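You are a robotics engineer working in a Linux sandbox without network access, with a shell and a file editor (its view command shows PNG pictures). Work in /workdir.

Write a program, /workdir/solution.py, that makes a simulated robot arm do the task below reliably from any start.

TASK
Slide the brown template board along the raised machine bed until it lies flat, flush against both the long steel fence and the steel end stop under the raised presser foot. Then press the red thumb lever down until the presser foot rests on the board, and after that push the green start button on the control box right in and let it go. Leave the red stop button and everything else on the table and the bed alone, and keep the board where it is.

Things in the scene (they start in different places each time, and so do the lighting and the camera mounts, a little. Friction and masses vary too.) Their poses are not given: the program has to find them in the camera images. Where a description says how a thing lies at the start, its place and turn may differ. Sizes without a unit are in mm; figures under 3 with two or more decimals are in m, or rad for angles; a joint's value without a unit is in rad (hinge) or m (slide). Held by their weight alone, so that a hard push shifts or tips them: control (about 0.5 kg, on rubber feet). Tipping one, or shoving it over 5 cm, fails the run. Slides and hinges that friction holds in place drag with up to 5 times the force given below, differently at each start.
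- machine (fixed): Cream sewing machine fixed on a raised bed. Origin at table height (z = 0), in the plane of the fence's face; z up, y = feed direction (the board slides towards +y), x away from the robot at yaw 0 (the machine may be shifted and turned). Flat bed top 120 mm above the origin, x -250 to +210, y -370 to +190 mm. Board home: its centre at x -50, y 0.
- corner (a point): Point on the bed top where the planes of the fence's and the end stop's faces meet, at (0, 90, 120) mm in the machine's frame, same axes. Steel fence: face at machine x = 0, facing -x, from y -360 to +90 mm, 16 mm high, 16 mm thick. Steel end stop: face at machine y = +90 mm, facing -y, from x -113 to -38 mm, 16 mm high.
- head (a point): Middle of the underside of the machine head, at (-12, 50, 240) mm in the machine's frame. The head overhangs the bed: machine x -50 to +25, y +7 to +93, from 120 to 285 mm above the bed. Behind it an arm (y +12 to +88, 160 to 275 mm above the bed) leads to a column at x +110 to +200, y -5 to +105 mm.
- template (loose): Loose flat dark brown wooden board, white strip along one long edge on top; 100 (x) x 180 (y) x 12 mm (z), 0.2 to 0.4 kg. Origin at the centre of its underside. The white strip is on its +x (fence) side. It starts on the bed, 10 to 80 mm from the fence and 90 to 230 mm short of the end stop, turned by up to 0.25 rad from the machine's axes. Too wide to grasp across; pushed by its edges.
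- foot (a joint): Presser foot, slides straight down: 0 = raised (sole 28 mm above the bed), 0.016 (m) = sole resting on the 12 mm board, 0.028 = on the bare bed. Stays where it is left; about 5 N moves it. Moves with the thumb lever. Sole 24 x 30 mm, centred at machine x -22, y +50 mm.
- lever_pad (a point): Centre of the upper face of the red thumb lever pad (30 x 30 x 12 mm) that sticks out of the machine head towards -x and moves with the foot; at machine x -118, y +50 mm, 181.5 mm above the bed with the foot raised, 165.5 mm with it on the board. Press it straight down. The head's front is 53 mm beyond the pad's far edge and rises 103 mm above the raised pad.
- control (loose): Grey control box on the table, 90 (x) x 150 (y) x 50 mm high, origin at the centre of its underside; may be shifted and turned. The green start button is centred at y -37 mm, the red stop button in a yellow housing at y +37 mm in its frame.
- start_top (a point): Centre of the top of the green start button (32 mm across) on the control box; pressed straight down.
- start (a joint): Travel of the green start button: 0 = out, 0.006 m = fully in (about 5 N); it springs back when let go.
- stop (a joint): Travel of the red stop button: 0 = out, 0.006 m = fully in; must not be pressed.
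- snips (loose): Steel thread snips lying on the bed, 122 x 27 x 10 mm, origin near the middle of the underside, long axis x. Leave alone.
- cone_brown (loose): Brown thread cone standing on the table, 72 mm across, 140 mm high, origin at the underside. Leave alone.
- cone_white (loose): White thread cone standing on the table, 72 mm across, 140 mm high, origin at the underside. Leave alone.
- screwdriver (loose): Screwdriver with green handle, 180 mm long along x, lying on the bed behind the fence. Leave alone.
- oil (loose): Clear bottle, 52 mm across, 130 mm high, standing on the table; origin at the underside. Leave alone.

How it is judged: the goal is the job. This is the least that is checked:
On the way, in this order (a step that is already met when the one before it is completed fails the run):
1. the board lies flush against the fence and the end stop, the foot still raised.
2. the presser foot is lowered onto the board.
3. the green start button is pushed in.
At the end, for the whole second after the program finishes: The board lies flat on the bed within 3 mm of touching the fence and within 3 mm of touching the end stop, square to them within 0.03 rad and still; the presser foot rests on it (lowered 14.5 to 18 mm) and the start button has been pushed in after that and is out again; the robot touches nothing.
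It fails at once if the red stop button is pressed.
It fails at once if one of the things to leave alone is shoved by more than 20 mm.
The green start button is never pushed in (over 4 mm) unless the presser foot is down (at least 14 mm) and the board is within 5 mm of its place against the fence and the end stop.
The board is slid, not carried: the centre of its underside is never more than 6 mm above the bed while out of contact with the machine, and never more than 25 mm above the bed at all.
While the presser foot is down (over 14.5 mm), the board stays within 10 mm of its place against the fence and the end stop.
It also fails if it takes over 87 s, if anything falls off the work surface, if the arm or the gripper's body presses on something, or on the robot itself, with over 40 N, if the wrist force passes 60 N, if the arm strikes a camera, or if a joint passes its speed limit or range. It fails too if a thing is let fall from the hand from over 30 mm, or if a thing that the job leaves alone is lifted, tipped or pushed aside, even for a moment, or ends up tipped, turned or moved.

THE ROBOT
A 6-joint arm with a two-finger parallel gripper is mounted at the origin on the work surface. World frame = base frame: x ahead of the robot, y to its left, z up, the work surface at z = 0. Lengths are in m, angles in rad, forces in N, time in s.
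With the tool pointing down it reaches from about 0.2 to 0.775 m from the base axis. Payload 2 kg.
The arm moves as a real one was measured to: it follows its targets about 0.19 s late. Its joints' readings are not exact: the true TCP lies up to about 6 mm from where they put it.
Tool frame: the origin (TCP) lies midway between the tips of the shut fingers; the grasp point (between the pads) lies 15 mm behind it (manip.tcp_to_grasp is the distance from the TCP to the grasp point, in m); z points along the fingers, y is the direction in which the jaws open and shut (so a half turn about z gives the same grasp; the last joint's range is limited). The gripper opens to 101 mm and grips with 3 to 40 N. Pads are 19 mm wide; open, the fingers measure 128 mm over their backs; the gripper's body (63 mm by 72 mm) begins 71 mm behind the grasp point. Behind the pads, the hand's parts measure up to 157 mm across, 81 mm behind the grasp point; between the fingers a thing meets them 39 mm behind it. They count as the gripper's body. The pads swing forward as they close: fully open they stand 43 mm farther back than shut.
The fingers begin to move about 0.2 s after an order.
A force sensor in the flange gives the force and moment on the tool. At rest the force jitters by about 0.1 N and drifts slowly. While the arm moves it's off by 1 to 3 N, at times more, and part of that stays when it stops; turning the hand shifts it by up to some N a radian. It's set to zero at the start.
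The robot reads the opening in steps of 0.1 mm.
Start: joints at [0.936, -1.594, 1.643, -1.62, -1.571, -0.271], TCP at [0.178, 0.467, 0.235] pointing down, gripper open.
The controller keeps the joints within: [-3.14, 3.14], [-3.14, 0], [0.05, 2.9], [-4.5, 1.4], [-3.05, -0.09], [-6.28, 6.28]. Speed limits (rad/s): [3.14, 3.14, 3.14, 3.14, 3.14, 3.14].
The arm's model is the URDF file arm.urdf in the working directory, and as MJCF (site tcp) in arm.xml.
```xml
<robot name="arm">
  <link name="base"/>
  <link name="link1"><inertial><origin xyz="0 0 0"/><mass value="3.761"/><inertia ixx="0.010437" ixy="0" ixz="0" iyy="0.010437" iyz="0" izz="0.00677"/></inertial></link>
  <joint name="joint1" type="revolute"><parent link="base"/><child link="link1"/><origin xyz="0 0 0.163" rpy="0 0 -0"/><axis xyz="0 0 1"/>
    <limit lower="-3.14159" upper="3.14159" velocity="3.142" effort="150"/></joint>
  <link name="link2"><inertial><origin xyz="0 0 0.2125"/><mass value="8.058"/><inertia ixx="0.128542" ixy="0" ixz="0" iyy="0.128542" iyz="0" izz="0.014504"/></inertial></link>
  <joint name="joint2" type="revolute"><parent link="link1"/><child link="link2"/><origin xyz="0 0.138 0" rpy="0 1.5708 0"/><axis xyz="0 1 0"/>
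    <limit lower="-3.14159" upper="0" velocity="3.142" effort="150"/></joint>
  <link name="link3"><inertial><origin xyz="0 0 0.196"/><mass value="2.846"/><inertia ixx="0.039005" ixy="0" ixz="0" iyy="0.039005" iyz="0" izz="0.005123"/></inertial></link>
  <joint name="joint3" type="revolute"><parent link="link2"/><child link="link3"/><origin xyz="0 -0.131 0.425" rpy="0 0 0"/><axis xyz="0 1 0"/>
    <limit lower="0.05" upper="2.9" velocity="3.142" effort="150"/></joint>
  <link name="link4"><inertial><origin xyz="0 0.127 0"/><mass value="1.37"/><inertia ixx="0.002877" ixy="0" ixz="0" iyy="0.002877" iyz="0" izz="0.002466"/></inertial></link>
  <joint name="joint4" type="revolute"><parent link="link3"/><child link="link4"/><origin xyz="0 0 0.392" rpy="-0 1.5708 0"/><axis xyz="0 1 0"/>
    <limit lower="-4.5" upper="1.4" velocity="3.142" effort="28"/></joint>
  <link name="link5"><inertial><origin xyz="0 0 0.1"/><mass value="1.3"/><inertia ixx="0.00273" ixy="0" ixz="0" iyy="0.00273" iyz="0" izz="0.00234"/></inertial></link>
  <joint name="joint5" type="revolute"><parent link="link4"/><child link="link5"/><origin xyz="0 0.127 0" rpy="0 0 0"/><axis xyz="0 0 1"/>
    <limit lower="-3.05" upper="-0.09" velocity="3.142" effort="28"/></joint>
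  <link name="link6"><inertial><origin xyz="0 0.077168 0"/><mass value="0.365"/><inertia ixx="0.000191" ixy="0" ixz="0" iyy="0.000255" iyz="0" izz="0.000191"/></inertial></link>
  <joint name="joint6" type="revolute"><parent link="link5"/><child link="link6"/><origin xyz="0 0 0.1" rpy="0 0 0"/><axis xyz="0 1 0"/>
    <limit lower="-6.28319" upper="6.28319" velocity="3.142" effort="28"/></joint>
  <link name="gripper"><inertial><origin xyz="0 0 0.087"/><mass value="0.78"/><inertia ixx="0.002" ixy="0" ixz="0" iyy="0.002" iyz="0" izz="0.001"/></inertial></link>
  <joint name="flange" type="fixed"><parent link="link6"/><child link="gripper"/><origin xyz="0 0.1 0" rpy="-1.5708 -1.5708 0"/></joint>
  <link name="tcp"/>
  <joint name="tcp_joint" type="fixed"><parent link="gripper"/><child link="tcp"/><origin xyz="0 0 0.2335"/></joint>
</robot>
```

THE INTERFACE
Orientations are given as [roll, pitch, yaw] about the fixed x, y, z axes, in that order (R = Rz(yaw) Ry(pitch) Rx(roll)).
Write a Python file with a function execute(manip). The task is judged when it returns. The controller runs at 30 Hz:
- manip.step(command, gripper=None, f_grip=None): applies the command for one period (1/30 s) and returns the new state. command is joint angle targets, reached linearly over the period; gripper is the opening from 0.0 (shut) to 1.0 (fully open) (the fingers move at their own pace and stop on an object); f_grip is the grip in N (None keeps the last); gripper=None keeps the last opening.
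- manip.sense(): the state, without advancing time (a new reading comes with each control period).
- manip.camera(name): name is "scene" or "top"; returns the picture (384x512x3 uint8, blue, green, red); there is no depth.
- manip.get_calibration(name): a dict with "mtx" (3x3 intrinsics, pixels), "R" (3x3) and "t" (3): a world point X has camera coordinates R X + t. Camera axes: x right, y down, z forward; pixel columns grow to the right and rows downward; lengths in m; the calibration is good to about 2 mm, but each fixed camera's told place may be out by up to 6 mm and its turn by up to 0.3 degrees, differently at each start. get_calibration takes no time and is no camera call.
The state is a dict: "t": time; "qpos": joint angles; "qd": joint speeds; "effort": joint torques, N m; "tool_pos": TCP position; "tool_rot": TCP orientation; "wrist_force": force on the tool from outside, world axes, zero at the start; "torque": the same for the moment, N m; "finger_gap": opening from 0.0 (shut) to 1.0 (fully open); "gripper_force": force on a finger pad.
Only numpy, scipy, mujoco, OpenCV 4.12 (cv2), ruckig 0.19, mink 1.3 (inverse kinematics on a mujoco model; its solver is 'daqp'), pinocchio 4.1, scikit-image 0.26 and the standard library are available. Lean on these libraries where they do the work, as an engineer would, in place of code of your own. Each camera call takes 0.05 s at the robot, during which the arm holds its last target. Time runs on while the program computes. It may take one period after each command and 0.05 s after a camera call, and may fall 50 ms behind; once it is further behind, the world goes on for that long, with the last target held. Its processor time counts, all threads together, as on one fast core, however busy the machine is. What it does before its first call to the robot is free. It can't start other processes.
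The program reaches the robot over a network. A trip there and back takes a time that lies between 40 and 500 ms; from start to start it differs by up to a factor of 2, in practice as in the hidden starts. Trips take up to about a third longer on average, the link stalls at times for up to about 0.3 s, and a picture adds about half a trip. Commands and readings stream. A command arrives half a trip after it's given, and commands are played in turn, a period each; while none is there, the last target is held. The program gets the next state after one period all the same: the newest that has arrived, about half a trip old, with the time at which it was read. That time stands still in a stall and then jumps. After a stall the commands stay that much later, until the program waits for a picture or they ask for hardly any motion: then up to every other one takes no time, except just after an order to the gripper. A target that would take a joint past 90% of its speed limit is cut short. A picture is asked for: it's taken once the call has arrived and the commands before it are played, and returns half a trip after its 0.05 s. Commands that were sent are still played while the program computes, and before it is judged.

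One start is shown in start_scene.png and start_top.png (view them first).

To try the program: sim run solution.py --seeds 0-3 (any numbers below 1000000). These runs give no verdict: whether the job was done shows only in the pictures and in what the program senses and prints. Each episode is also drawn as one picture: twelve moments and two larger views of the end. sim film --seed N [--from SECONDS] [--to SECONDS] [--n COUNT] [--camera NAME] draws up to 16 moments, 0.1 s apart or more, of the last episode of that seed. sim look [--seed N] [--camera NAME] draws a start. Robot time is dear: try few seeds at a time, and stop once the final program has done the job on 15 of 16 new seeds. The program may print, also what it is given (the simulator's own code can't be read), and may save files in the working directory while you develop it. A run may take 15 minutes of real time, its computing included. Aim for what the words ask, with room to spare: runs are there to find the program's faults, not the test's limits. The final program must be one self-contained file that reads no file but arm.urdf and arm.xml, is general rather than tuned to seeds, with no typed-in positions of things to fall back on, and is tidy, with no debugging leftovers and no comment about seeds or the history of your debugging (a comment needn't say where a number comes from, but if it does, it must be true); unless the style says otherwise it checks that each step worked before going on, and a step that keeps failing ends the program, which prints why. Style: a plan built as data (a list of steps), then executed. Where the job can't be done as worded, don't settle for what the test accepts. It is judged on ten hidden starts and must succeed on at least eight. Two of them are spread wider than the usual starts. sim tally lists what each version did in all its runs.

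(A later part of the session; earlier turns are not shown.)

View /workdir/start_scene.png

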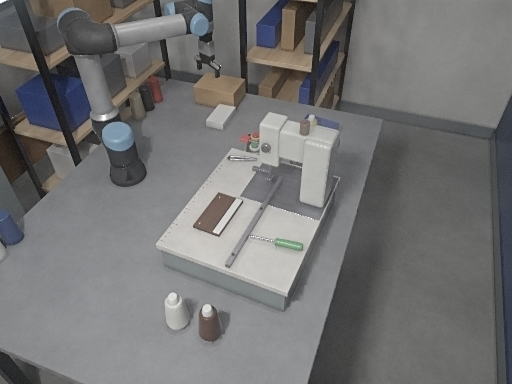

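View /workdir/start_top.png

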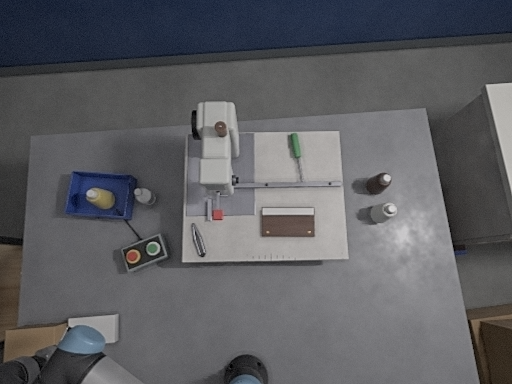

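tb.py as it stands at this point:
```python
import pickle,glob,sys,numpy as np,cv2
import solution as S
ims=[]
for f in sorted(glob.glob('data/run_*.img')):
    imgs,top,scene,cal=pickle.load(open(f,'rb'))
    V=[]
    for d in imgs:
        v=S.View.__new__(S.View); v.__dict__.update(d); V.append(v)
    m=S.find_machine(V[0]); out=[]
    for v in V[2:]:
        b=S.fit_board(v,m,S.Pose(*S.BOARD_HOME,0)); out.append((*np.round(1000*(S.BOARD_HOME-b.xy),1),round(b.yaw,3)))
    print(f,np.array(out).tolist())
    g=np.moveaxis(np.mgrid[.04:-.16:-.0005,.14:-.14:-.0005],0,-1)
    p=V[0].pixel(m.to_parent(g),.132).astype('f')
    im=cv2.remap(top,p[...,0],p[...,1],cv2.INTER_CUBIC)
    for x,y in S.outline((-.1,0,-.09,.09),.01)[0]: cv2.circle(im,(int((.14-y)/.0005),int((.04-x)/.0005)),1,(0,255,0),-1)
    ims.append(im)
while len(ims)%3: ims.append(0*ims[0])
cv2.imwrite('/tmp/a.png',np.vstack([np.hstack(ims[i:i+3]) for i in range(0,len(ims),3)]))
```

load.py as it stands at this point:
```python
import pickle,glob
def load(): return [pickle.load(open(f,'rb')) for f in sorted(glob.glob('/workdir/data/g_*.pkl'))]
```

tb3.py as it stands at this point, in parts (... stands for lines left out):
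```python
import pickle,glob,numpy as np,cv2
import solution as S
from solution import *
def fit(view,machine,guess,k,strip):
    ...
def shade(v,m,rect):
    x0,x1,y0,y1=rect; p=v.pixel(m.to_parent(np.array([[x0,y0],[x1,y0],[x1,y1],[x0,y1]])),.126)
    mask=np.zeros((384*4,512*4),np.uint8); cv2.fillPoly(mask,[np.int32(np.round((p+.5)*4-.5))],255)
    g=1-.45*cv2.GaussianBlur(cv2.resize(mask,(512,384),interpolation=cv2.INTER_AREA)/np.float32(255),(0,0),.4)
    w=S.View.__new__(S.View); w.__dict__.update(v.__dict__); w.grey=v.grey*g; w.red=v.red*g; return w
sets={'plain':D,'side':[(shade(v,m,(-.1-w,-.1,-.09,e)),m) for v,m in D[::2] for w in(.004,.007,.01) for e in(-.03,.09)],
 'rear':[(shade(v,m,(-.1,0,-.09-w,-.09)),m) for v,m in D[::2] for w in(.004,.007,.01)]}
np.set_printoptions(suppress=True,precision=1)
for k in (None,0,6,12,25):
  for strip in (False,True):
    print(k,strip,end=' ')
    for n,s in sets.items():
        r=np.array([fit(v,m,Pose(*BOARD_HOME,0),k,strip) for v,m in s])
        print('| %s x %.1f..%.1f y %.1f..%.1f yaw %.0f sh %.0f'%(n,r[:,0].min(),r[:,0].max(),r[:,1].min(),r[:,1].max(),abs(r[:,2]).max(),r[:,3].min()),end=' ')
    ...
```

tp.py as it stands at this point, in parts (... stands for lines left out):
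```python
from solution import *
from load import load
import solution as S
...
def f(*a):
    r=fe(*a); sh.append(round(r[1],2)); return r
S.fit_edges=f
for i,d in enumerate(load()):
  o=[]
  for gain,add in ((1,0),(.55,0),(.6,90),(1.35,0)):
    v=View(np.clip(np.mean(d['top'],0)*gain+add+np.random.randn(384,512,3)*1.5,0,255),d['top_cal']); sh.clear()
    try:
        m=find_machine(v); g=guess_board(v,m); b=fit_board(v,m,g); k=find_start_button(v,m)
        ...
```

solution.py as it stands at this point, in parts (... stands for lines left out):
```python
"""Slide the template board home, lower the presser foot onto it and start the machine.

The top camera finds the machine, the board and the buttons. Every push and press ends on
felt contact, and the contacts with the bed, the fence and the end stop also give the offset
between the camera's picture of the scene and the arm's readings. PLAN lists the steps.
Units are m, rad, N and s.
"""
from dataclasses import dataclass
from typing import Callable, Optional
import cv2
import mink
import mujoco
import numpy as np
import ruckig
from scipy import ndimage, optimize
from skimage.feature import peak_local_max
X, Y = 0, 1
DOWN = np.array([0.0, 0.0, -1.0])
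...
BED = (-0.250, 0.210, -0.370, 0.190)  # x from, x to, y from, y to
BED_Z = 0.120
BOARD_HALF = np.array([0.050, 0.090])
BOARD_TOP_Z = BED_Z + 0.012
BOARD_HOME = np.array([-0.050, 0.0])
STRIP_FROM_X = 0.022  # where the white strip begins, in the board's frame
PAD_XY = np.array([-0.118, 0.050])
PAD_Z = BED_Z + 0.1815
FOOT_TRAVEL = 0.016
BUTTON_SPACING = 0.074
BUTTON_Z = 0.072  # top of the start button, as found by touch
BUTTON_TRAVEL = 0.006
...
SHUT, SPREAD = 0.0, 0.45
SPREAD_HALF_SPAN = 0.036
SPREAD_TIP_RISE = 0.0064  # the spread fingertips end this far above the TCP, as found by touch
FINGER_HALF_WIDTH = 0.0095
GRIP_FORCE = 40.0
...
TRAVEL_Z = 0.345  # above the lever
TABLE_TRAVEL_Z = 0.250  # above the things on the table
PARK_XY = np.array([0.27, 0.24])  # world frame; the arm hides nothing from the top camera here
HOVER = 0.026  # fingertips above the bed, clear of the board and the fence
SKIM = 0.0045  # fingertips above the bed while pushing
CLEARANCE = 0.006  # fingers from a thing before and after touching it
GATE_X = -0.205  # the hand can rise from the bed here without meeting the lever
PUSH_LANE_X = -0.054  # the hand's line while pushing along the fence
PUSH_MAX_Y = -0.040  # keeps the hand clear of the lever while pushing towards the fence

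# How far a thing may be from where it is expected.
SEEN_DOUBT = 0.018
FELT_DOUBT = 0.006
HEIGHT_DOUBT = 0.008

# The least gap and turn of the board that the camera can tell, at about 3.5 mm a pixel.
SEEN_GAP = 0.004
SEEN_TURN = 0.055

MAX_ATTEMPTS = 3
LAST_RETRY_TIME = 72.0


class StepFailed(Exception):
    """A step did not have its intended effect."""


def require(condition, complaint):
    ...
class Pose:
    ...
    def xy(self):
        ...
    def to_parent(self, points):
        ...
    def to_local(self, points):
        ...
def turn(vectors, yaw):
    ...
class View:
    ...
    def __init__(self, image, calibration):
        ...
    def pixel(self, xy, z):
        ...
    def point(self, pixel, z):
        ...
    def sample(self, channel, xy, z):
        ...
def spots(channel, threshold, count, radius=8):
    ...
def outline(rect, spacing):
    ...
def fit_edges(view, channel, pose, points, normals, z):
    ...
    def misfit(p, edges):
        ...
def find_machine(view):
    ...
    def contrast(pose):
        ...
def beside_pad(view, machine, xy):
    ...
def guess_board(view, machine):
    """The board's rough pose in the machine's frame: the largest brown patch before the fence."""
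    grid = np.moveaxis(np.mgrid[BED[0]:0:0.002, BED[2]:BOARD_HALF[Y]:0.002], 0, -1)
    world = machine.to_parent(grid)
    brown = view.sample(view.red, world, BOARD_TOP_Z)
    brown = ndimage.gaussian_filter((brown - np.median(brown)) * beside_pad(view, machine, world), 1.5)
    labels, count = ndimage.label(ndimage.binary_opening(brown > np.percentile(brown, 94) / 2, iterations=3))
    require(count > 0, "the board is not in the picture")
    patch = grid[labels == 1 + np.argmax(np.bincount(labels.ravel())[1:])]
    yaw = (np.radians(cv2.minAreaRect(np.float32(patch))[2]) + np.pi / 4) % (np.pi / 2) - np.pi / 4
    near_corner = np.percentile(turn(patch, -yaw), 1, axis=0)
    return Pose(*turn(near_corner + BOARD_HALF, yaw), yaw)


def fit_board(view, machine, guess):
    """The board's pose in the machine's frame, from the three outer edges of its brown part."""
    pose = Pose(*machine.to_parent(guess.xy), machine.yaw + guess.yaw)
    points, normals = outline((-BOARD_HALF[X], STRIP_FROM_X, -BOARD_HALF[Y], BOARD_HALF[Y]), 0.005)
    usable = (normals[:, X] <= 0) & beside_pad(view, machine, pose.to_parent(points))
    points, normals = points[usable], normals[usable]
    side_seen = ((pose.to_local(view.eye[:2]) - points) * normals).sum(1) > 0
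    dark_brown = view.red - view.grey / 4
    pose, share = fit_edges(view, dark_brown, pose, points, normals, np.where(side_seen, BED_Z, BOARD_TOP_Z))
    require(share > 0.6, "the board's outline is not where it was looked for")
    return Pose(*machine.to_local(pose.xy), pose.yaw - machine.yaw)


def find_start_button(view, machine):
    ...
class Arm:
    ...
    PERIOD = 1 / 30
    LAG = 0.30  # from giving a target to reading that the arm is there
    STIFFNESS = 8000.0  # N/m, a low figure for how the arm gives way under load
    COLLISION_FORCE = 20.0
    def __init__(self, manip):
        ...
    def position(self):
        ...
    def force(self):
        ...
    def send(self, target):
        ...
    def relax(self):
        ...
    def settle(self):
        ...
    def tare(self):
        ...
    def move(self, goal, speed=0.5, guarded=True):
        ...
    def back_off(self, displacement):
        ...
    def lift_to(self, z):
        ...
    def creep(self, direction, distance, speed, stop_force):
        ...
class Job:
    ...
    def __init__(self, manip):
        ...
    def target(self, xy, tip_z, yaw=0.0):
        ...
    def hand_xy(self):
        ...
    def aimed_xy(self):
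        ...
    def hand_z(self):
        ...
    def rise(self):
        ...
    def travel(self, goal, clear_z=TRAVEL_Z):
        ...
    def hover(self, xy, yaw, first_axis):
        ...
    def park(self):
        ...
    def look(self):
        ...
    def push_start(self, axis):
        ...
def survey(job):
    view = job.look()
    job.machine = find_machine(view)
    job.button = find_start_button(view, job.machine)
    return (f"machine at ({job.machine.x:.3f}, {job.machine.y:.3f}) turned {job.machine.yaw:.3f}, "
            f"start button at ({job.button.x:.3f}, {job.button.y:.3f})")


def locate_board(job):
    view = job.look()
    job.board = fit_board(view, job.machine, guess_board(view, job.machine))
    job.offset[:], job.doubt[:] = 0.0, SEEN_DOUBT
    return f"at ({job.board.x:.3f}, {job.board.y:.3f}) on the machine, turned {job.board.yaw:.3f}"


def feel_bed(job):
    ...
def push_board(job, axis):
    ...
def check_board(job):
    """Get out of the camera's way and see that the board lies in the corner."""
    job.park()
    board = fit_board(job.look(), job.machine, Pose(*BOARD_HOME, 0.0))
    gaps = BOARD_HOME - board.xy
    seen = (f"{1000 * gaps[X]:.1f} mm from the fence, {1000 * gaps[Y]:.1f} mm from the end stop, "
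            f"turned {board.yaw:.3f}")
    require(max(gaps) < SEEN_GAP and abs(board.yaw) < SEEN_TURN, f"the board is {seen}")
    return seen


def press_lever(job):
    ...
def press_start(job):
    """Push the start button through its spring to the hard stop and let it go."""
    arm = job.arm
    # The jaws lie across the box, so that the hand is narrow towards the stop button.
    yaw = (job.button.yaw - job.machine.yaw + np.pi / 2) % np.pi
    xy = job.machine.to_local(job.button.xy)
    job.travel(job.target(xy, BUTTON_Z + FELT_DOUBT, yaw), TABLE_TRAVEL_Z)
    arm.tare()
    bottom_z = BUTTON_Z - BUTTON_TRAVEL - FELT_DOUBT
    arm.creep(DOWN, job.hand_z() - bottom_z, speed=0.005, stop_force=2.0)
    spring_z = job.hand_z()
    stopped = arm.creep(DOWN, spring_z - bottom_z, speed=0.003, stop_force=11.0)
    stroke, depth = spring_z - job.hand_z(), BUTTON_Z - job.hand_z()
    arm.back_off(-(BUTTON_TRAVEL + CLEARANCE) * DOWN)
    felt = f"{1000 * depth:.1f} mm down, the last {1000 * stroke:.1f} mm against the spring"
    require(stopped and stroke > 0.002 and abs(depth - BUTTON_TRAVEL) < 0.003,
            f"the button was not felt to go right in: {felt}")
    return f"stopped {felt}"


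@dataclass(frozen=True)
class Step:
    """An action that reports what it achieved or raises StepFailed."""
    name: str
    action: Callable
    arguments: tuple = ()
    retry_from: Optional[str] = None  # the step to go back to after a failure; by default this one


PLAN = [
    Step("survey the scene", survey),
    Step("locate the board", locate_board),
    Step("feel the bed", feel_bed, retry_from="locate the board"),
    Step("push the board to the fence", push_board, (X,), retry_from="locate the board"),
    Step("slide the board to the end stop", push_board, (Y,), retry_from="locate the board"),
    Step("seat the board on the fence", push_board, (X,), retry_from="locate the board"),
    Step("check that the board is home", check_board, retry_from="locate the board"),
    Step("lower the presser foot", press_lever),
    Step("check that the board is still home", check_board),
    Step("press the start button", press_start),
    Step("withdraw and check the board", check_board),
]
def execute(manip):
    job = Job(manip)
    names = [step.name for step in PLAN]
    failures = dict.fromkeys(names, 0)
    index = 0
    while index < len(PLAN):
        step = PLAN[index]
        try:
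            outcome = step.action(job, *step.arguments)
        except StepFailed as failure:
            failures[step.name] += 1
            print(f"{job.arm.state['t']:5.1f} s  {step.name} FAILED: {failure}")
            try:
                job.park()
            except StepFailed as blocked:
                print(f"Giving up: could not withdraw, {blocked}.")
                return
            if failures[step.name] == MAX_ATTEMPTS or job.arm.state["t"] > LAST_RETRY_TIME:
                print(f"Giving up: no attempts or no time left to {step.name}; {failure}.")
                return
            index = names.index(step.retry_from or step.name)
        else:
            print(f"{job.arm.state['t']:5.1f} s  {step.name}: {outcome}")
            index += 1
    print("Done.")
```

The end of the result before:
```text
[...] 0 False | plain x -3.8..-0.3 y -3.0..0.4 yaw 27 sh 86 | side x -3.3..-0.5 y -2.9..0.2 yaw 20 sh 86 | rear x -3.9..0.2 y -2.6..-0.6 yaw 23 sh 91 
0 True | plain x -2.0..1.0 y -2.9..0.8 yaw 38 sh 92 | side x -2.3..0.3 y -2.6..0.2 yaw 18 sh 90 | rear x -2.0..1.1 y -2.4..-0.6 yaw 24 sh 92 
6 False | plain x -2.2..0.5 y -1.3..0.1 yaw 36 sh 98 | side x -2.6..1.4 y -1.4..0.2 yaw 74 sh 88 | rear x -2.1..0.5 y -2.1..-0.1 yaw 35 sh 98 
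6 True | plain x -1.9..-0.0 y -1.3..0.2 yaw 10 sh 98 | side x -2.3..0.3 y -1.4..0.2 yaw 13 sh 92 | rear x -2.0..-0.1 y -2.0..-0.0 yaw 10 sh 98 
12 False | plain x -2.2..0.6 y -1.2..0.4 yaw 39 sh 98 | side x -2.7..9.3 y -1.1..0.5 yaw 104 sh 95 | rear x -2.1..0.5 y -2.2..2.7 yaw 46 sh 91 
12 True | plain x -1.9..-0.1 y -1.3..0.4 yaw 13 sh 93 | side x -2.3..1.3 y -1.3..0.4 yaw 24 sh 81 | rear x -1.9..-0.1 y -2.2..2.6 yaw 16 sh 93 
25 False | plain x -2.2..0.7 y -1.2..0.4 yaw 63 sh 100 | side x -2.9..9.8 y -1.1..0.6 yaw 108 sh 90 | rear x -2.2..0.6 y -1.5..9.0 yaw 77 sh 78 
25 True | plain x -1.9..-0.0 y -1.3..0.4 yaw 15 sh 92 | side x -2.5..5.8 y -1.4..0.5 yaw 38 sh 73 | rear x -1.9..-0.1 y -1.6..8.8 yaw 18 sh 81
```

```bash
cd /workdir; python - <<'E'
s=open('solution.py').read()
def rep(a,b):
    global s
    assert s.count(a)==1,(s.count(a),a)
    s=s.replace(a,b)
rep('''from the three outer edges of its brown part."""''','''from the outline of its brown part."""''')
rep('''    usable = (normals[:, X] <= 0) & beside_pad(view, machine, pose.to_parent(points))
''','''    under_head = (normals[:, X] > 0) & (points[:, Y] > 0)  # the strip's front half, when the board is home
    usable = ~under_head & beside_pad(view, machine, pose.to_parent(points))
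''')
rep('''    dark_brown = view.red - view.grey / 4
''','''    # Darkness sharpens the edges, but counts for little so that a shadow is not taken for wood.
    dark_brown = view.red - 6 * np.log(view.grey + 5)
''')
rep('''# The least gap and turn of the board that the camera can tell, at about 3.5 mm a pixel.
SEEN_GAP = 0.004
SEEN_TURN = 0.055
''','''# The camera's check of the seated board allows about one pixel.
SEEN_GAP = 0.0035
SEEN_TURN = 0.04
''')
rep("LAST_RETRY_TIME = 72.0","TIME_LIMIT = 87.0")
rep('''    name: str
    action: Callable
''','''    name: str
    seconds: float  # about how long it takes
    action: Callable
''')
for n,t in (("survey the scene",.5),("locate the board",.5),("feel the bed",7),("push the board to the fence",5),("slide the board to the end stop",8),("seat the board on the fence",5.5),("check that the board is home",3.5),("lower the presser foot",8),("check that the board is still home",2),("press the start button",7),("withdraw and check the board",2)):
    rep('Step("%s", '%n,'Step("%s", %.1f, '%(n,t))
rep('''            if failures[step.name] == MAX_ATTEMPTS or job.arm.state["t"] > LAST_RETRY_TIME:
                print(f"Giving up: no attempts or no time left to {step.name}; {failure}.")
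                return
            index = names.index(step.retry_from or step.name)
''','''            if failures[step.name] == MAX_ATTEMPTS:
                print(f"Giving up: '{step.name}' failed {MAX_ATTEMPTS} times; {failure}.")
                return
            index = names.index(step.retry_from or step.name)
            if job.arm.state["t"] + sum(later.seconds for later in PLAN[index:]) > TIME_LIMIT:
                print(f"Giving up: no time left to try '{step.name}' again; {failure}.")
                return
''')
open('solution.py','w').write(s)
E
python tp.py | sed 's/np.float64//g'; python tb.py | cut -c1-110; sed -n '/^@dataclass(frozen=True)$/,$p' solution.py | tail -58; sim run solution.py --seeds 115
```

```text
0 [(0.93), (0.89)] [-0.8  4.5] -0.007 [-0.162  0.324] -0.11 [0.  0.8 1.7 0.5]
1 [(0.91), (0.96)] [-0.1  2.7] 0.001 [-0.184  0.336] 0.17 [0.  1.  0.9 0.5]
2 [(0.93), (0.87)] [-0.6  2.4] 0.011 [-0.196  0.316] -0.13 [0.  2.3 6.1 0.4]
3 [(0.94), (0.92)] [-0.   4.2] 0.006 [-0.162  0.328] 0.15 [0.  0.7 0.2 1.4]
4 [(0.92), (0.92)] [-0.2  4. ] 0.002 [-0.17   0.303] -0.27 [0.  1.3 0.6 2.5]
5 [(0.96), (0.93)] [0.3 2.9] -0.003 [-0.196  0.361] 0.21 [0.  0.9 1.6 1.7]
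6 [(0.94), (0.86)] [1.5 3.8] 0.002 [-0.198  0.312] 0.28 [0.  1.  2.9 1.4]
7 [(0.93), (0.9)] [-0.7  1.9] 0.037 [-0.183  0.362] 0.11 [0.  1.7 1.5 0.5]
8 [(0.93), (0.97)] [1.6 1.8] -0.006 [-0.182  0.335] -0.12 [0.  0.5 1.3 1.2]
9 [(0.94), (0.93)] [-1.1  4.9] 0.011 [-0.193  0.346] 0.36 [0.  1.9 2.4 1.7]
10 [(0.97), (0.96)] [0.5 1.6] 0.005 [-0.167  0.328] 0.11 [0.  1.1 1.  3.2]
11 [(0.95), (0.92)] [-0.4  4.3] -0.008 [-0.196  0.363] 0.17 [0.  0.6 0.5 0.7]
12 [(0.93), (0.85)] [1.1 0.9] -0.006 [-0.204  0.28 ] 0.02 [0.  1.1 2.8 0.7]
13 [(0.93), (0.99)] [-1.1  4. ] -0.008 [-0.153  0.34 ] 0.03 [0.  0.7 1.7 1.1]
14 [(0.96), (0.83)] [1.1 4.2] -0.008 [-0.155  0.373] -0.09 [0.  1.9 2.1 2.2]
15 [(0.92), (0.85)] [0.  2.4] -0.012 [-0.188  0.316] 0.35 [0.  1.5 1.1 0.8]
16 [(0.93), (0.94)] [0.5 2.9] -0.007 [-0.178  0.342] -0.07 [0.  2.2 1.5 0.7]
17 [(0.93), (0.89)] [-0.9  3.7] 0.015 [-0.222  0.286] -0.23 [0.  1.7 1.  1.2]
18 [(0.84), (0.96)] [-0.4  3. ] 0.014 [-0.197  0.335] 0.15 [0.  1.5 0.7 3.2]
19 [(0.94), (0.92)] [-0.1  3.5] -0.005 [-0.106  0.341] -0.41 [0.  0.7 1.6 1. ]
data/run_567_55.pk.img [[0.0, -0.9, -0.004], [-0.1, -0.8, -0.005], [-0.2, -0.7, -0.006], [-0.0, -0.9, -0.004]]
data/run_574_51.pk.img [[-0.4, -0.4, 0.003], [-0.5, 0.1, 0.001], [-0.5, -0.0, 0.001]]
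data/run_577_-96.pk.img [[-0.1, -1.0, -0.008]]
data/run_652_-19.pk.img [[-1.8, 0.0, -0.002], [-1.9, -0.1, -0.005], [-1.9, 0.2, -0.004]]
data/run_657_112.pk.img [[-0.7, -1.2, 0.004], [-0.8, -1.1, 0.003], [-0.7, -0.9, 0.005]]
data/run_687_-51.pk.img [[-0.7, -0.3, 0.013], [-0.8, -0.2, 0.009], [-0.6, -0.1, 0.01]]
data/run_688_67.pk.img [[-1.7, -1.3, 0.0], [-1.7, -1.2, 0.001], [-1.7, -1.3, 0.0]]
data/run_700_-119.pk.img [[-0.4, -0.8, 0.001], [-0.3, -0.7, 0.001], [-0.4, -0.8, 0.002]]
data/run_709_-101.pk.img [[-1.0, -0.6, -0.007], [-1.0, -0.5, -0.006], [-0.9, -0.7, -0.004]]
    require(stopped and stroke > 0.002 and abs(depth - BUTTON_TRAVEL) < 0.003,
            f"the button was not felt to go right in: {felt}")
    return f"stopped {felt}"


@dataclass(frozen=True)
class Step:
    """An action that reports what it achieved or raises StepFailed."""
    name: str
    seconds: float  # about how long it takes
    action: Callable
    arguments: tuple = ()
    retry_from: Optional[str] = None  # the step to go back to after a failure; by default this one


PLAN = [
    Step("survey the scene", 0.5, survey),
    Step("locate the board", 0.5, locate_board),
    Step("feel the bed", 7.0, feel_bed, retry_from="locate the board"),
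    Step("push the board to the fence", 5.0, push_board, (X,), retry_from="locate the board"),
    Step("slide the board to the end stop", 8.0, push_board, (Y,), retry_from="locate the board"),
    Step("seat the board on the fence", 5.5, push_board, (X,), retry_from="locate the board"),
    Step("check that the board is home", 3.5, check_board, retry_from="locate the board"),
    Step("lower the presser foot", 8.0, press_lever),
    Step("check that the board is still home", 2.0, check_board),
    Step("press the start button", 7.0, press_start),
    Step("withdraw and check the board", 2.0, check_board),
]


def execute(manip):
    job = Job(manip)
    names = [step.name for step in PLAN]
    failures = dict.fromkeys(names, 0)
    index = 0
    while index < len(PLAN):
        step = PLAN[index]
        try:
            outcome = step.action(job, *step.arguments)
        except StepFailed as failure:
            failures[step.name] += 1
            print(f"{job.arm.state['t']:5.1f} s  {step.name} FAILED: {failure}")
            try:
                job.park()
            except StepFailed as blocked:
                print(f"Giving up: could not withdraw, {blocked}.")
                return
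            if failures[step.name] == MAX_ATTEMPTS:
                print(f"Giving up: '{step.name}' failed {MAX_ATTEMPTS} times; {failure}.")
                return
            index = names.index(step.retry_from or step.name)
            if job.arm.state["t"] + sum(later.seconds for later in PLAN[index:]) > TIME_LIMIT:
                print(f"Giving up: no time left to try '{step.name}' again; {failure}.")
                return
        else:
            print(f"{job.arm.state['t']:5.1f} s  {step.name}: {outcome}")
            index += 1
    print("Done.")
seed 115: ran (52.16 s, 0.08 s of it while the program computed)
  peaks (forces smoothed over 0.04 s; joint_speed as a share of its limit): {'wrist_N': 20.39, 'joint_speed': 0.68}
  printed:
      0.0 s  survey the scene: machine at (0.577, -0.096) turned 0.027, start button at (0.447, 0.251)
      0.0 s  locate the board: at (-0.123, -0.153) on the machine, turned -0.092
      7.0 s  feel the bed: the arm reads +3.5 mm high
     13.3 s  push the board to the fence: stopped +6.9 mm from where expected
     22.4 s  slide the board to the end stop: stopped -1.8 mm from where expected
     27.7 s  seat the board on the fence: stopped -0.6 mm from where expected
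     31.3 s  check that the board is home: -0.1 mm from the fence, -1.0 mm from the end stop, turned -0.008
     39.3 s  lower the presser foot: stopped 16.1 mm down, after dragging with 11 N
     41.3 s  check that the board is still home: -0.1 mm from the fence, -1.0 mm from the end stop, turned -0.008
     48.4 s  press the start button: stopped 5.8 mm down, the last 5.7 mm against the spring
     50.6 s  withdraw and check the board: -0.2 mm from the fence, -1.0 mm from the end stop, turned -0.006
    Done.
seed 115 drawn, picture: /workdir/pics/film_47_115.png
1 run
```

```bash
cd /workdir; python - <<'E'
import re
src=open('tb3.py').read(); exec(src[:src.index('def shade')])
for d in [(0,0,0),(.006,0,0),(0,.006,0),(.012,0,0),(0,.015,0),(.03,0,0),(0,.04,0),(0,0,.06)]:
    ok=0
    for v,m in D:
        mm=Pose(*m.to_parent(d[:2]),m.yaw+d[2])
        try:
            b=fit_board(v,mm,Pose(*BOARD_HOME,0)); ok+= max(BOARD_HOME-b.xy)<SEEN_GAP and abs(b.yaw)<SEEN_TURN
        except StepFailed: pass
    print('gap/turn',d,'accepted',ok,'of',len(D))
E
for r in 200-203 204-207; do sim run solution.py --seeds $r >> final.txt; done; grep -v "survey\|still home\|drawn\|locate\|feel\|is home:" final.txt
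```

```text
gap/turn (0, 0, 0) accepted 17 of 17
gap/turn (0.006, 0, 0) accepted 0 of 17
gap/turn (0, 0.006, 0) accepted 0 of 17
gap/turn (0.012, 0, 0) accepted 0 of 17
gap/turn (0, 0.015, 0) accepted 0 of 17
gap/turn (0.03, 0, 0) accepted 14 of 17
gap/turn (0, 0.04, 0) accepted 11 of 17
gap/turn (0, 0, 0.06) accepted 0 of 17
seed 200: ran (54.15 s, 0.11 s of it while the program computed)
  peaks (forces smoothed over 0.04 s; joint_speed as a share of its limit): {'wrist_N': 22.24, 'joint_speed': 0.69}
  printed:
     13.3 s  push the board to the fence: stopped +5.7 mm from where expected
     23.8 s  slide the board to the end stop: stopped +5.8 mm from where expected
     29.4 s  seat the board on the fence: stopped -0.0 mm from where expected
     41.4 s  lower the presser foot: stopped 16.1 mm down, after dragging with 11 N
     50.3 s  press the start button: stopped 6.0 mm down, the last 4.6 mm against the spring
     52.5 s  withdraw and check the board: -1.0 mm from the fence, -1.5 mm from the end stop, turned 0.006
    Done.
seed 201: ran (51.59 s, 0.12 s of it while the program computed)
  peaks (forces smoothed over 0.04 s; joint_speed as a share of its limit): {'wrist_N': 23.53, 'joint_speed': 0.71}
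  printed:
     12.8 s  push the board to the fence: stopped +0.8 mm from where expected
     22.2 s  slide the board to the end stop: stopped -2.2 mm from where expected
     27.7 s  seat the board on the fence: stopped -0.5 mm from where expected
     38.8 s  lower the presser foot: stopped 15.6 mm down, after dragging with 11 N
     47.6 s  press the start button: stopped 5.1 mm down, the last 4.5 mm against the spring
     49.9 s  withdraw and check the board: -0.6 mm from the fence, -0.7 mm from the end stop, turned 0.000
    Done.
seed 202: ran (52.78 s, 0.09 s of it while the program computed)
  peaks (forces smoothed over 0.04 s; joint_speed as a share of its limit): {'wrist_N': 21.48, 'joint_speed': 0.68}
  printed:
     12.2 s  push the board to the fence: stopped -2.0 mm from where expected
     23.4 s  slide the board to the end stop: stopped +4.4 mm from where expected
     28.9 s  seat the board on the fence: stopped -0.1 mm from where expected
     40.4 s  lower the presser foot: stopped 16.3 mm down, after dragging with 5 N
     49.2 s  press the start button: stopped 6.2 mm down, the last 4.6 mm against the spring
     51.2 s  withdraw and check the board: -0.4 mm from the fence, -0.2 mm from the end stop, turned 0.003
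    Done.
seed 203: ran (50.69 s, 0.13 s of it while the program computed)
  peaks (forces smoothed over 0.04 s; joint_speed as a share of its limit): {'wrist_N': 26.16, 'joint_speed': 0.72}
  printed:
     13.0 s  push the board to the fence: stopped +3.7 mm from where expected
     21.1 s  slide the board to the end stop: stopped -7.2 mm from where expected
     26.6 s  seat the board on the fence: stopped +0.1 mm from where expected
     37.7 s  lower the presser foot: stopped 15.7 mm down, after dragging with 11 N
     46.9 s  press the start button: stopped 4.8 mm down, the last 4.8 mm against the spring
     49.1 s  withdraw and check the board: -1.7 mm from the fence, -2.4 mm from the end stop, turned -0.006
    Done.
4 run
seed 204: ran (51.01 s, 0.07 s of it while the program computed)
  peaks (forces smoothed over 0.04 s; joint_speed as a share of its limit): {'wrist_N': 21.16, 'joint_speed': 0.71}
  printed:
     11.5 s  push the board to the fence: stopped -5.6 mm from where expected
     22.2 s  slide the board to the end stop: stopped +4.7 mm from where expected
     27.7 s  seat the board on the fence: stopped -0.5 mm from where expected
     38.7 s  lower the presser foot: stopped 15.8 mm down, after dragging with 10 N
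     47.4 s  press the start button: stopped 5.5 mm down, the last 3.6 mm against the spring
     49.4 s  withdraw and check the board: 0.2 mm from the fence, -0.7 mm from the end stop, turned 0.006
    Done.
seed 205: ran (53.91 s, 0.06 s of it while the program computed)
  peaks (forces smoothed over 0.04 s; joint_speed as a share of its limit): {'wrist_N': 20.13, 'joint_speed': 0.69}
  printed:
     12.7 s  push the board to the fence: stopped +1.8 mm from where expected
     23.5 s  slide the board to the end stop: stopped +0.1 mm from where expected
     29.0 s  seat the board on the fence: stopped -0.3 mm from where expected
     40.7 s  lower the presser foot: stopped 16.0 mm down, after dragging with 10 N
     49.9 s  press the start button: stopped 5.6 mm down, the last 4.5 mm against the spring
     52.3 s  withdraw and check the board: -0.6 mm from the fence, -1.3 mm from the end stop, turned -0.005
    Done.
seed 206: ran (52.52 s, 0.1 s of it while the program computed)
  peaks (forces smoothed over 0.04 s; joint_speed as a share of its limit): {'wrist_N': 24.56, 'joint_speed': 0.7}
  printed:
     12.8 s  push the board to the fence: stopped +3.4 mm from where expected
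     22.7 s  slide the board to the end stop: stopped +0.7 mm from where expected
     28.4 s  seat the board on the fence: stopped -0.2 mm from where expected
     39.7 s  lower the presser foot: stopped 15.9 mm down, after dragging with 11 N
     48.6 s  press the start button: stopped 5.2 mm down, the last 3.7 mm against the spring
     51.0 s  withdraw and check the board: -1.7 mm from the fence, -1.6 mm from the end stop, turned -0.002
    Done.
seed 207: ran (54.01 s, 0.05 s of it while the program computed)
  peaks (forces smoothed over 0.04 s; joint_speed as a share of its limit): {'wrist_N': 18.12, 'joint_speed': 0.68}
  printed:
     13.5 s  push the board to the fence: stopped +6.8 mm from where expected
     24.0 s  slide the board to the end stop: stopped +2.6 mm from where expected
     29.6 s  seat the board on the fence: stopped -0.0 mm from where expected
     41.4 s  lower the presser foot: stopped 16.1 mm down, after dragging with 7 N
     50.3 s  press the start button: stopped 6.0 mm down, the last 4.9 mm against the spring
     52.5 s  withdraw and check the board: -0.9 mm from the fence, -0.1 mm from the end stop, turned -0.004
    Done.
4 run
```

```bash
cd /workdir; python - <<'E'
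s=open('solution.py').read()
def rep(a,b):
    global s
    assert s.count(a)==1,(s.count(a),a)
    s=s.replace(a,b)
rep('''def fit_board(view, machine, guess):''','''def find_board(view, machine):''')
rep('''    pose = Pose(*machine.to_parent(guess.xy), machine.yaw + guess.yaw)
''','''    guess = guess_board(view, machine)
    pose = Pose(*machine.to_parent(guess.xy), machine.yaw + guess.yaw)
''')
rep('''    view = job.look()
    job.board = fit_board(view, job.machine, guess_board(view, job.machine))
''','''    job.board = find_board(job.look(), job.machine)
''')
rep("fit_board(job.look(), job.machine, Pose(*BOARD_HOME, 0.0))","find_board(job.look(), job.machine)")
rep("the board's outline is not where it was looked for","the outline of the board was not found")
open('solution.py','w').write(s)
E
cat > tb4.py <<'E'
src=open('tb3.py').read(); exec(src[:src.index('np.set_printoptions')])
def dim(v,g,n):
    w=S.View.__new__(S.View); w.__dict__.update(v.__dict__); w.grey=v.grey*g; w.red=v.red*g+cv2.GaussianBlur(np.random.randn(384,512).astype('f'),(0,0),1)*n*3.5; return w
sets['dim']=[(dim(v,.6,1),m) for v,m in D]*2
sets['half shaded']=[(shade(v,m,r),m) for v,m in D for r in((-.2,0,-.15,-.03),(-.2,0,-.02,.12),(-.2,-.07,-.15,.12))]
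def ok(v,m):
    try: b=find_board(v,m); return max(BOARD_HOME-b.xy)<SEEN_GAP and abs(b.yaw)<SEEN_TURN
    except StepFailed: return False
for n,s in sets.items():
    G=np.array([(*(1000*(g.xy-BOARD_HOME)),1000*g.yaw) for g in (guess_board(v,m) for v,m in s)])
    print(n,sum(ok(v,m) for v,m in s),'of',len(s),'guess err',np.abs(G).max(0).round())
for d in [(.006,0,0),(0,.006,0),(.012,0,0),(0,.015,0),(.03,0,0),(0,.04,0),(0,0,.06)]:
    print(d,'accepted',sum(ok(v,Pose(*m.to_parent(d[:2]),m.yaw+d[2])) for v,m in D))
E
python tb4.py
```

```text
plain 17 of 17 guess err [2. 4. 0.]
side 54 of 54 guess err [ 2.  4. 28.]
rear 27 of 27 guess err [ 3.  5. 22.]
dim 34 of 34 guess err [ 7.  5. 61.]
half shaded 51 of 51 guess err [10. 10. 77.]
(0.006, 0, 0) accepted 0
(0, 0.006, 0) accepted 0
(0.012, 0, 0) accepted 0
(0, 0.015, 0) accepted 0
(0.03, 0, 0) accepted 0
(0, 0.04, 0) accepted 0
(0, 0, 0.06) accepted 0
```

```bash
cd /workdir; cat > tb5.py <<'E'
import inspect
src=open('tb3.py').read(); exec(src[:src.index("sets=")].replace('1-.45*','1-.62*'))
from load import load
def glare(v,m,rect,a):
    w=shade(v,m,rect); k=(1-w.grey/np.maximum(v.grey,1e-3))/.62; k=np.clip(cv2.GaussianBlur(k,(0,0),3),0,1)
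    w.grey=v.grey+a*k; w.red=v.red*(1-.3*k); return w
R=((-.2,0,-.15,-.03),(-.2,0,-.02,.12),(-.2,-.07,-.15,.12),(-.2,0,-.15,.03))
sets={'plain':D,'deep':[(shade(v,m,r),m) for v,m in D for r in R],'glare':[(glare(v,m,r,70),m) for v,m in D for r in R]}
starts=[(v,find_machine(v)) for v in (View(np.mean(d['top'],0),d['top_cal']) for d in load())]
truth=[find_board(v,m) for v,m in starts]
base=inspect.getsource(S.guess_board)
def ok(v,m):
    try: b=S.find_board(v,m); return max(BOARD_HOME-b.xy)<SEEN_GAP and abs(b.yaw)<SEEN_TURN
    except StepFailed: return False
for name,ch in(('red','view.red'),('sqrt','view.red/np.sqrt(view.grey+5)'),('ratio','view.red/(view.grey+20)')):
  for div in (2,3):
    exec(base.replace('view.red',ch).replace('94) / 2','94) / %g'%div),S.__dict__)
    e=max(np.linalg.norm(S.find_board(v,m).xy-t.xy) for (v,m),t in zip(starts,truth))
    print(name,div,{n:(int(sum(ok(v,m) for v,m in s)),len(s)) for n,s in sets.items()},'start err',round(1000*e,1))
E
python tb5.py
```

```text
red 2 {'plain': (17, 17), 'deep': (61, 68), 'glare': (68, 68)} start err 0.0
red 3 {'plain': (17, 17), 'deep': (57, 68), 'glare': (68, 68)} start err 1.7
sqrt 2 {'plain': (17, 17), 'deep': (68, 68), 'glare': (68, 68)} start err 0.2
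sqrt 3 {'plain': (17, 17), 'deep': (68, 68), 'glare': (68, 68)} start err 1.5
ratio 2 {'plain': (17, 17), 'deep': (68, 68), 'glare': (68, 68)} start err 1.5
ratio 3 {'plain': (17, 17), 'deep': (68, 68), 'glare': (68, 68)} start err 1.5
```

```bash
cd /workdir; python - <<'E'
s=open('solution.py').read()
a='''    brown = view.sample(view.red, world, BOARD_TOP_Z)
'''
assert s.count(a)==1
s=s.replace(a,'''    brown = view.sample(view.red / np.sqrt(view.grey + 5), world, BOARD_TOP_Z)  # evens out shadows
''')
open('solution.py','w').write(s)
E
python tb4.py; sed -i 's/b=fit_board(v,m,g)/b=find_board(v,m)/' tp.py; python tp.py | grep -c "not "; md5sum solution.py; rm final.txt
for r in 300-303 304-307; do sim run solution.py --seeds $r >> final.txt; done; grep -v "survey\|still home:\|drawn\|locate\|feel\|is home:\|printed" final.txt
```

```text
plain 17 of 17 guess err [ 2.  4. 22.]
side 54 of 54 guess err [ 2.  4. 20.]
rear 27 of 27 guess err [ 2.  4. 20.]
dim 34 of 34 guess err [ 4.  3. 34.]
half shaded 51 of 51 guess err [ 4.  4. 22.]
(0.006, 0, 0) accepted 0
(0, 0.006, 0) accepted 0
(0.012, 0, 0) accepted 0
(0, 0.015, 0) accepted 0
(0.03, 0, 0) accepted 0
(0, 0.04, 0) accepted 0
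(0, 0, 0.06) accepted 0
0
759666bc35e557996490cb1458d269d2  solution.py
seed 300: ran (52.63 s, 0.11 s of it while the program computed)
  peaks (forces smoothed over 0.04 s; joint_speed as a share of its limit): {'wrist_N': 22.54, 'joint_speed': 0.7}
     12.8 s  push the board to the fence: stopped +2.4 mm from where expected
     22.3 s  slide the board to the end stop: stopped +0.2 mm from where expected
     27.8 s  seat the board on the fence: stopped -0.3 mm from where expected
     39.1 s  lower the presser foot: stopped 15.8 mm down, after dragging with 11 N
     48.9 s  press the start button: stopped 5.4 mm down, the last 5.7 mm against the spring
     51.0 s  withdraw and check the board: -0.9 mm from the fence, -0.6 mm from the end stop, turned -0.003
    Done.
seed 301: ran (52.55 s, 0.12 s of it while the program computed)
  peaks (forces smoothed over 0.04 s; joint_speed as a share of its limit): {'wrist_N': 23.32, 'joint_speed': 0.69}
     12.6 s  push the board to the fence: stopped +1.1 mm from where expected
     22.4 s  slide the board to the end stop: stopped +4.0 mm from where expected
     28.1 s  seat the board on the fence: stopped +0.2 mm from where expected
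     39.9 s  lower the presser foot: stopped 16.2 mm down, after dragging with 11 N
     48.8 s  press the start button: stopped 5.8 mm down, the last 5.3 mm against the spring
     50.9 s  withdraw and check the board: -0.5 mm from the fence, -0.8 mm from the end stop, turned 0.001
    Done.
seed 302: ran (51.73 s, 0.07 s of it while the program computed)
  peaks (forces smoothed over 0.04 s; joint_speed as a share of its limit): {'wrist_N': 21.79, 'joint_speed': 0.71}
     11.3 s  push the board to the fence: stopped -5.6 mm from where expected
     22.2 s  slide the board to the end stop: stopped +3.9 mm from where expected
     27.7 s  seat the board on the fence: stopped +0.2 mm from where expected
     39.2 s  lower the presser foot: stopped 15.8 mm down, after dragging with 9 N
     48.0 s  press the start button: stopped 5.2 mm down, the last 6.1 mm against the spring
     50.2 s  withdraw and check the board: -1.2 mm from the fence, -1.3 mm from the end stop, turned -0.005
    Done.
seed 303: ran (52.13 s, 0.09 s of it while the program computed)
  peaks (forces smoothed over 0.04 s; joint_speed as a share of its limit): {'wrist_N': 16.8, 'joint_speed': 0.69}
     12.0 s  push the board to the fence: stopped -3.0 mm from where expected
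     22.9 s  slide the board to the end stop: stopped +3.7 mm from where expected
     28.2 s  seat the board on the fence: stopped -1.0 mm from where expected
     39.6 s  lower the presser foot: stopped 16.2 mm down, after dragging with 7 N
     48.3 s  press the start button: stopped 6.0 mm down, the last 4.3 mm against the spring
     50.6 s  withdraw and check the board: -0.1 mm from the fence, -0.3 mm from the end stop, turned 0.010
    Done.
4 run
seed 304: ran (50.05 s, 0.06 s of it while the program computed)
  peaks (forces smoothed over 0.04 s; joint_speed as a share of its limit): {'wrist_N': 22.03, 'joint_speed': 0.7}
     12.7 s  push the board to the fence: stopped +0.6 mm from where expected
     20.9 s  slide the board to the end stop: stopped -4.4 mm from where expected
     26.4 s  seat the board on the fence: stopped -0.1 mm from where expected
     37.6 s  lower the presser foot: stopped 15.9 mm down, after dragging with 11 N
     46.3 s  press the start button: stopped 5.6 mm down, the last 4.3 mm against the spring
     48.5 s  withdraw and check the board: 0.3 mm from the fence, -0.3 mm from the end stop, turned 0.018
    Done.
seed 305: ran (49.41 s, 0.08 s of it while the program computed)
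  peaks (forces smoothed over 0.04 s; joint_speed as a share of its limit): {'wrist_N': 22.28, 'joint_speed': 0.71}
     12.3 s  push the board to the fence: stopped -1.0 mm from where expected
     20.6 s  slide the board to the end stop: stopped -7.8 mm from where expected
     26.1 s  seat the board on the fence: stopped -0.3 mm from where expected
     37.4 s  lower the presser foot: stopped 15.8 mm down, after dragging with 11 N
     45.8 s  press the start button: stopped 5.5 mm down, the last 4.1 mm against the spring
     47.8 s  withdraw and check the board: -0.2 mm from the fence, -1.2 mm from the end stop, turned 0.001
    Done.
seed 306: ran (51.58 s, 0.1 s of it while the program computed)
  peaks (forces smoothed over 0.04 s; joint_speed as a share of its limit): {'wrist_N': 21.1, 'joint_speed': 0.69}
     12.3 s  push the board to the fence: stopped -1.3 mm from where expected
     21.9 s  slide the board to the end stop: stopped -1.6 mm from where expected
     27.4 s  seat the board on the fence: stopped -0.2 mm from where expected
     38.9 s  lower the presser foot: stopped 16.1 mm down, after dragging with 11 N
     48.0 s  press the start button: stopped 6.1 mm down, the last 5.5 mm against the spring
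     50.0 s  withdraw and check the board: 0.1 mm from the fence, 0.7 mm from the end stop, turned 0.012
    Done.
seed 307: ran (51.43 s, 0.08 s of it while the program computed)
  peaks (forces smoothed over 0.04 s; joint_speed as a share of its limit): {'wrist_N': 20.61, 'joint_speed': 0.68}
     12.6 s  push the board to the fence: stopped +1.0 mm from where expected
     22.0 s  slide the board to the end stop: stopped -4.0 mm from where expected
     27.4 s  seat the board on the fence: stopped -0.6 mm from where expected
     38.8 s  lower the presser foot: stopped 16.2 mm down, after dragging with 11 N
     47.7 s  press the start button: stopped 5.7 mm down, the last 4.5 mm against the spring
     49.9 s  withdraw and check the board: 0.9 mm from the fence, -0.4 mm from the end stop, turned 0.012
    Done.
4 run
```

```bash
cd /workdir; for r in 308-311 312-315; do sim run solution.py --seeds $r >> final.txt; done; grep "^seed.*: \(ran\|stop\)\|peaks\|FAILED\|Giving\|lower\|press the\|withdraw" final.txt | tail -40; grep -c Done final.txt; grep -c FAILED final.txt; sim tally solution.py | tail -4; md5sum solution.py; python -m pyflakes solution.py 2>&1 | head -3
python - <<'E'
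import cv2,glob,numpy as np
l=[cv2.imread(glob.glob('pics/film_*_%d.png'%s)[0])[675:1125,:600][80:370,70:510] for s in range(300,316)]
cv2.imwrite('/tmp/ends.png',np.vstack([np.hstack(l[i:i+4]) for i in range(0,16,4)]))
E
```

View /tmp/ends.png

```text
seed 308: ran (53.68 s, 0.12 s of it while the program computed)
  peaks (forces smoothed over 0.04 s; joint_speed as a share of its limit): {'wrist_N': 20.69, 'joint_speed': 0.68}
     40.9 s  lower the presser foot: stopped 16.3 mm down, after dragging with 11 N
     50.0 s  press the start button: stopped 6.0 mm down, the last 5.9 mm against the spring
     52.1 s  withdraw and check the board: -0.8 mm from the fence, 0.5 mm from the end stop, turned 0.003
seed 309: ran (51.6 s, 0.1 s of it while the program computed)
  peaks (forces smoothed over 0.04 s; joint_speed as a share of its limit): {'wrist_N': 21.96, 'joint_speed': 0.7}
     38.1 s  lower the presser foot: stopped 16.0 mm down, after dragging with 11 N
     47.7 s  press the start button: stopped 5.4 mm down, the last 6.1 mm against the spring
     50.0 s  withdraw and check the board: -2.0 mm from the fence, -1.1 mm from the end stop, turned -0.008
seed 310: ran (51.73 s, 0.13 s of it while the program computed)
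  peaks (forces smoothed over 0.04 s; joint_speed as a share of its limit): {'wrist_N': 23.64, 'joint_speed': 0.7}
     38.9 s  lower the presser foot: stopped 15.9 mm down, after dragging with 10 N
     47.9 s  press the start button: stopped 5.4 mm down, the last 6.0 mm against the spring
     50.1 s  withdraw and check the board: -1.4 mm from the fence, -1.6 mm from the end stop, turned -0.003
seed 311: ran (50.3 s, 0.07 s of it while the program computed)
  peaks (forces smoothed over 0.04 s; joint_speed as a share of its limit): {'wrist_N': 21.01, 'joint_speed': 0.69}
     37.5 s  lower the presser foot: stopped 16.0 mm down, after dragging with 11 N
     46.5 s  press the start button: stopped 5.7 mm down, the last 4.8 mm against the spring
     48.8 s  withdraw and check the board: -0.6 mm from the fence, -0.8 mm from the end stop, turned 0.002
seed 312: ran (52.88 s, 0.1 s of it while the program computed)
  peaks (forces smoothed over 0.04 s; joint_speed as a share of its limit): {'wrist_N': 21.92, 'joint_speed': 0.71}
     39.8 s  lower the presser foot: stopped 15.7 mm down, after dragging with 11 N
     49.2 s  press the start button: stopped 5.2 mm down, the last 5.3 mm against the spring
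     51.3 s  withdraw and check the board: -1.6 mm from the fence, -1.7 mm from the end stop, turned -0.011
seed 313: ran (48.83 s, 0.08 s of it while the program computed)
  peaks (forces smoothed over 0.04 s; joint_speed as a share of its limit): {'wrist_N': 21.85, 'joint_speed': 0.72}
     36.5 s  lower the presser foot: stopped 15.8 mm down, after dragging with 11 N
     45.0 s  press the start button: stopped 5.1 mm down, the last 4.9 mm against the spring
     47.2 s  withdraw and check the board: -0.9 mm from the fence, -1.3 mm from the end stop, turned -0.005
seed 314: ran (51.93 s, 0.07 s of it while the program computed)
  peaks (forces smoothed over 0.04 s; joint_speed as a share of its limit): {'wrist_N': 18.81, 'joint_speed': 0.7}
     38.9 s  lower the presser foot: stopped 15.9 mm down, after dragging with 8 N
     48.1 s  press the start button: stopped 5.8 mm down, the last 5.9 mm against the spring
     50.4 s  withdraw and check the board: 0.0 mm from the fence, 0.2 mm from the end stop, turned 0.006
seed 315: ran (53.53 s, 0.1 s of it while the program computed)
  peaks (forces smoothed over 0.04 s; joint_speed as a share of its limit): {'wrist_N': 20.17, 'joint_speed': 0.69}
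     40.6 s  lower the presser foot: stopped 15.9 mm down, after dragging with 11 N
     49.7 s  press the start button: stopped 5.4 mm down, the last 4.6 mm against the spring
     52.0 s  withdraw and check the board: -0.9 mm from the fence, -1.2 mm from the end stop, turned 0.010
16
0
version 8, solution.py: 16 runs, on seeds 100-115; peak wrist force 25 N, highest fall 0 mm, largest shift of a thing to be left alone 0 mm
version 9, dev3.py: 1 runs, on seeds 115; peak wrist force 17 N, highest fall 0 mm, largest shift of a thing to be left alone 0 mm
version 10, solution.py: 9 runs, on seeds 115,200-207; peak wrist force 26 N, highest fall 0 mm, largest shift of a thing to be left alone 0 mm
version 11, solution.py as it stands: 16 runs, on seeds 300-315; peak wrist force 24 N, highest fall 0 mm, largest shift of a thing to be left alone 0 mm
759666bc35e557996490cb1458d269d2  solution.py
```

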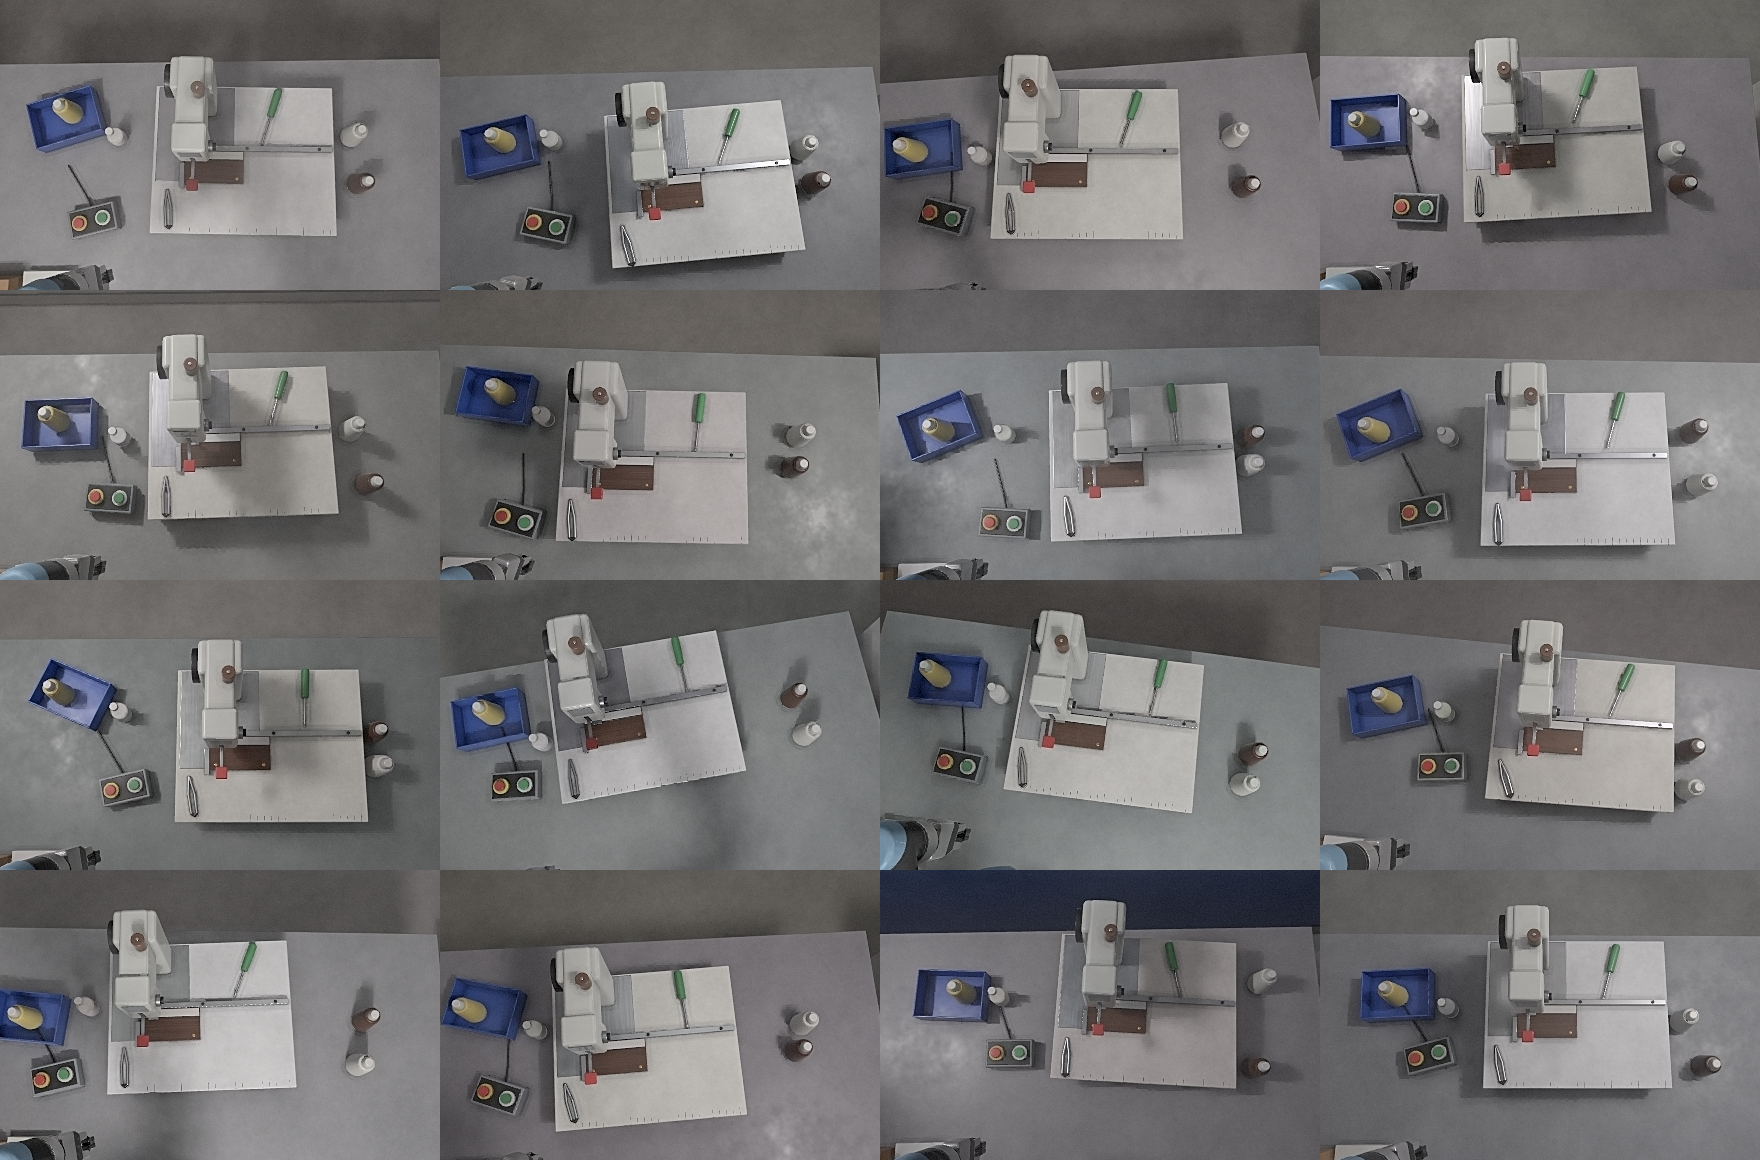

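```bash
cd /workdir; mkdir -p /tmp/scratch; for f in *.py *.txt data __pycache__; do [ "$f" = solution.py ] || mv "$f" /tmp/scratch/; done; ls; md5sum solution.py; grep -n -i "seed\|debug\|pickle\|open(" solution.py
```

```text
arm.urdf
arm.xml
pics
solution.py
start_scene.png
start_top.png
759666bc35e557996490cb1458d269d2  solution.py
mv: cannot stat '__pycache__': No such file or directory
```

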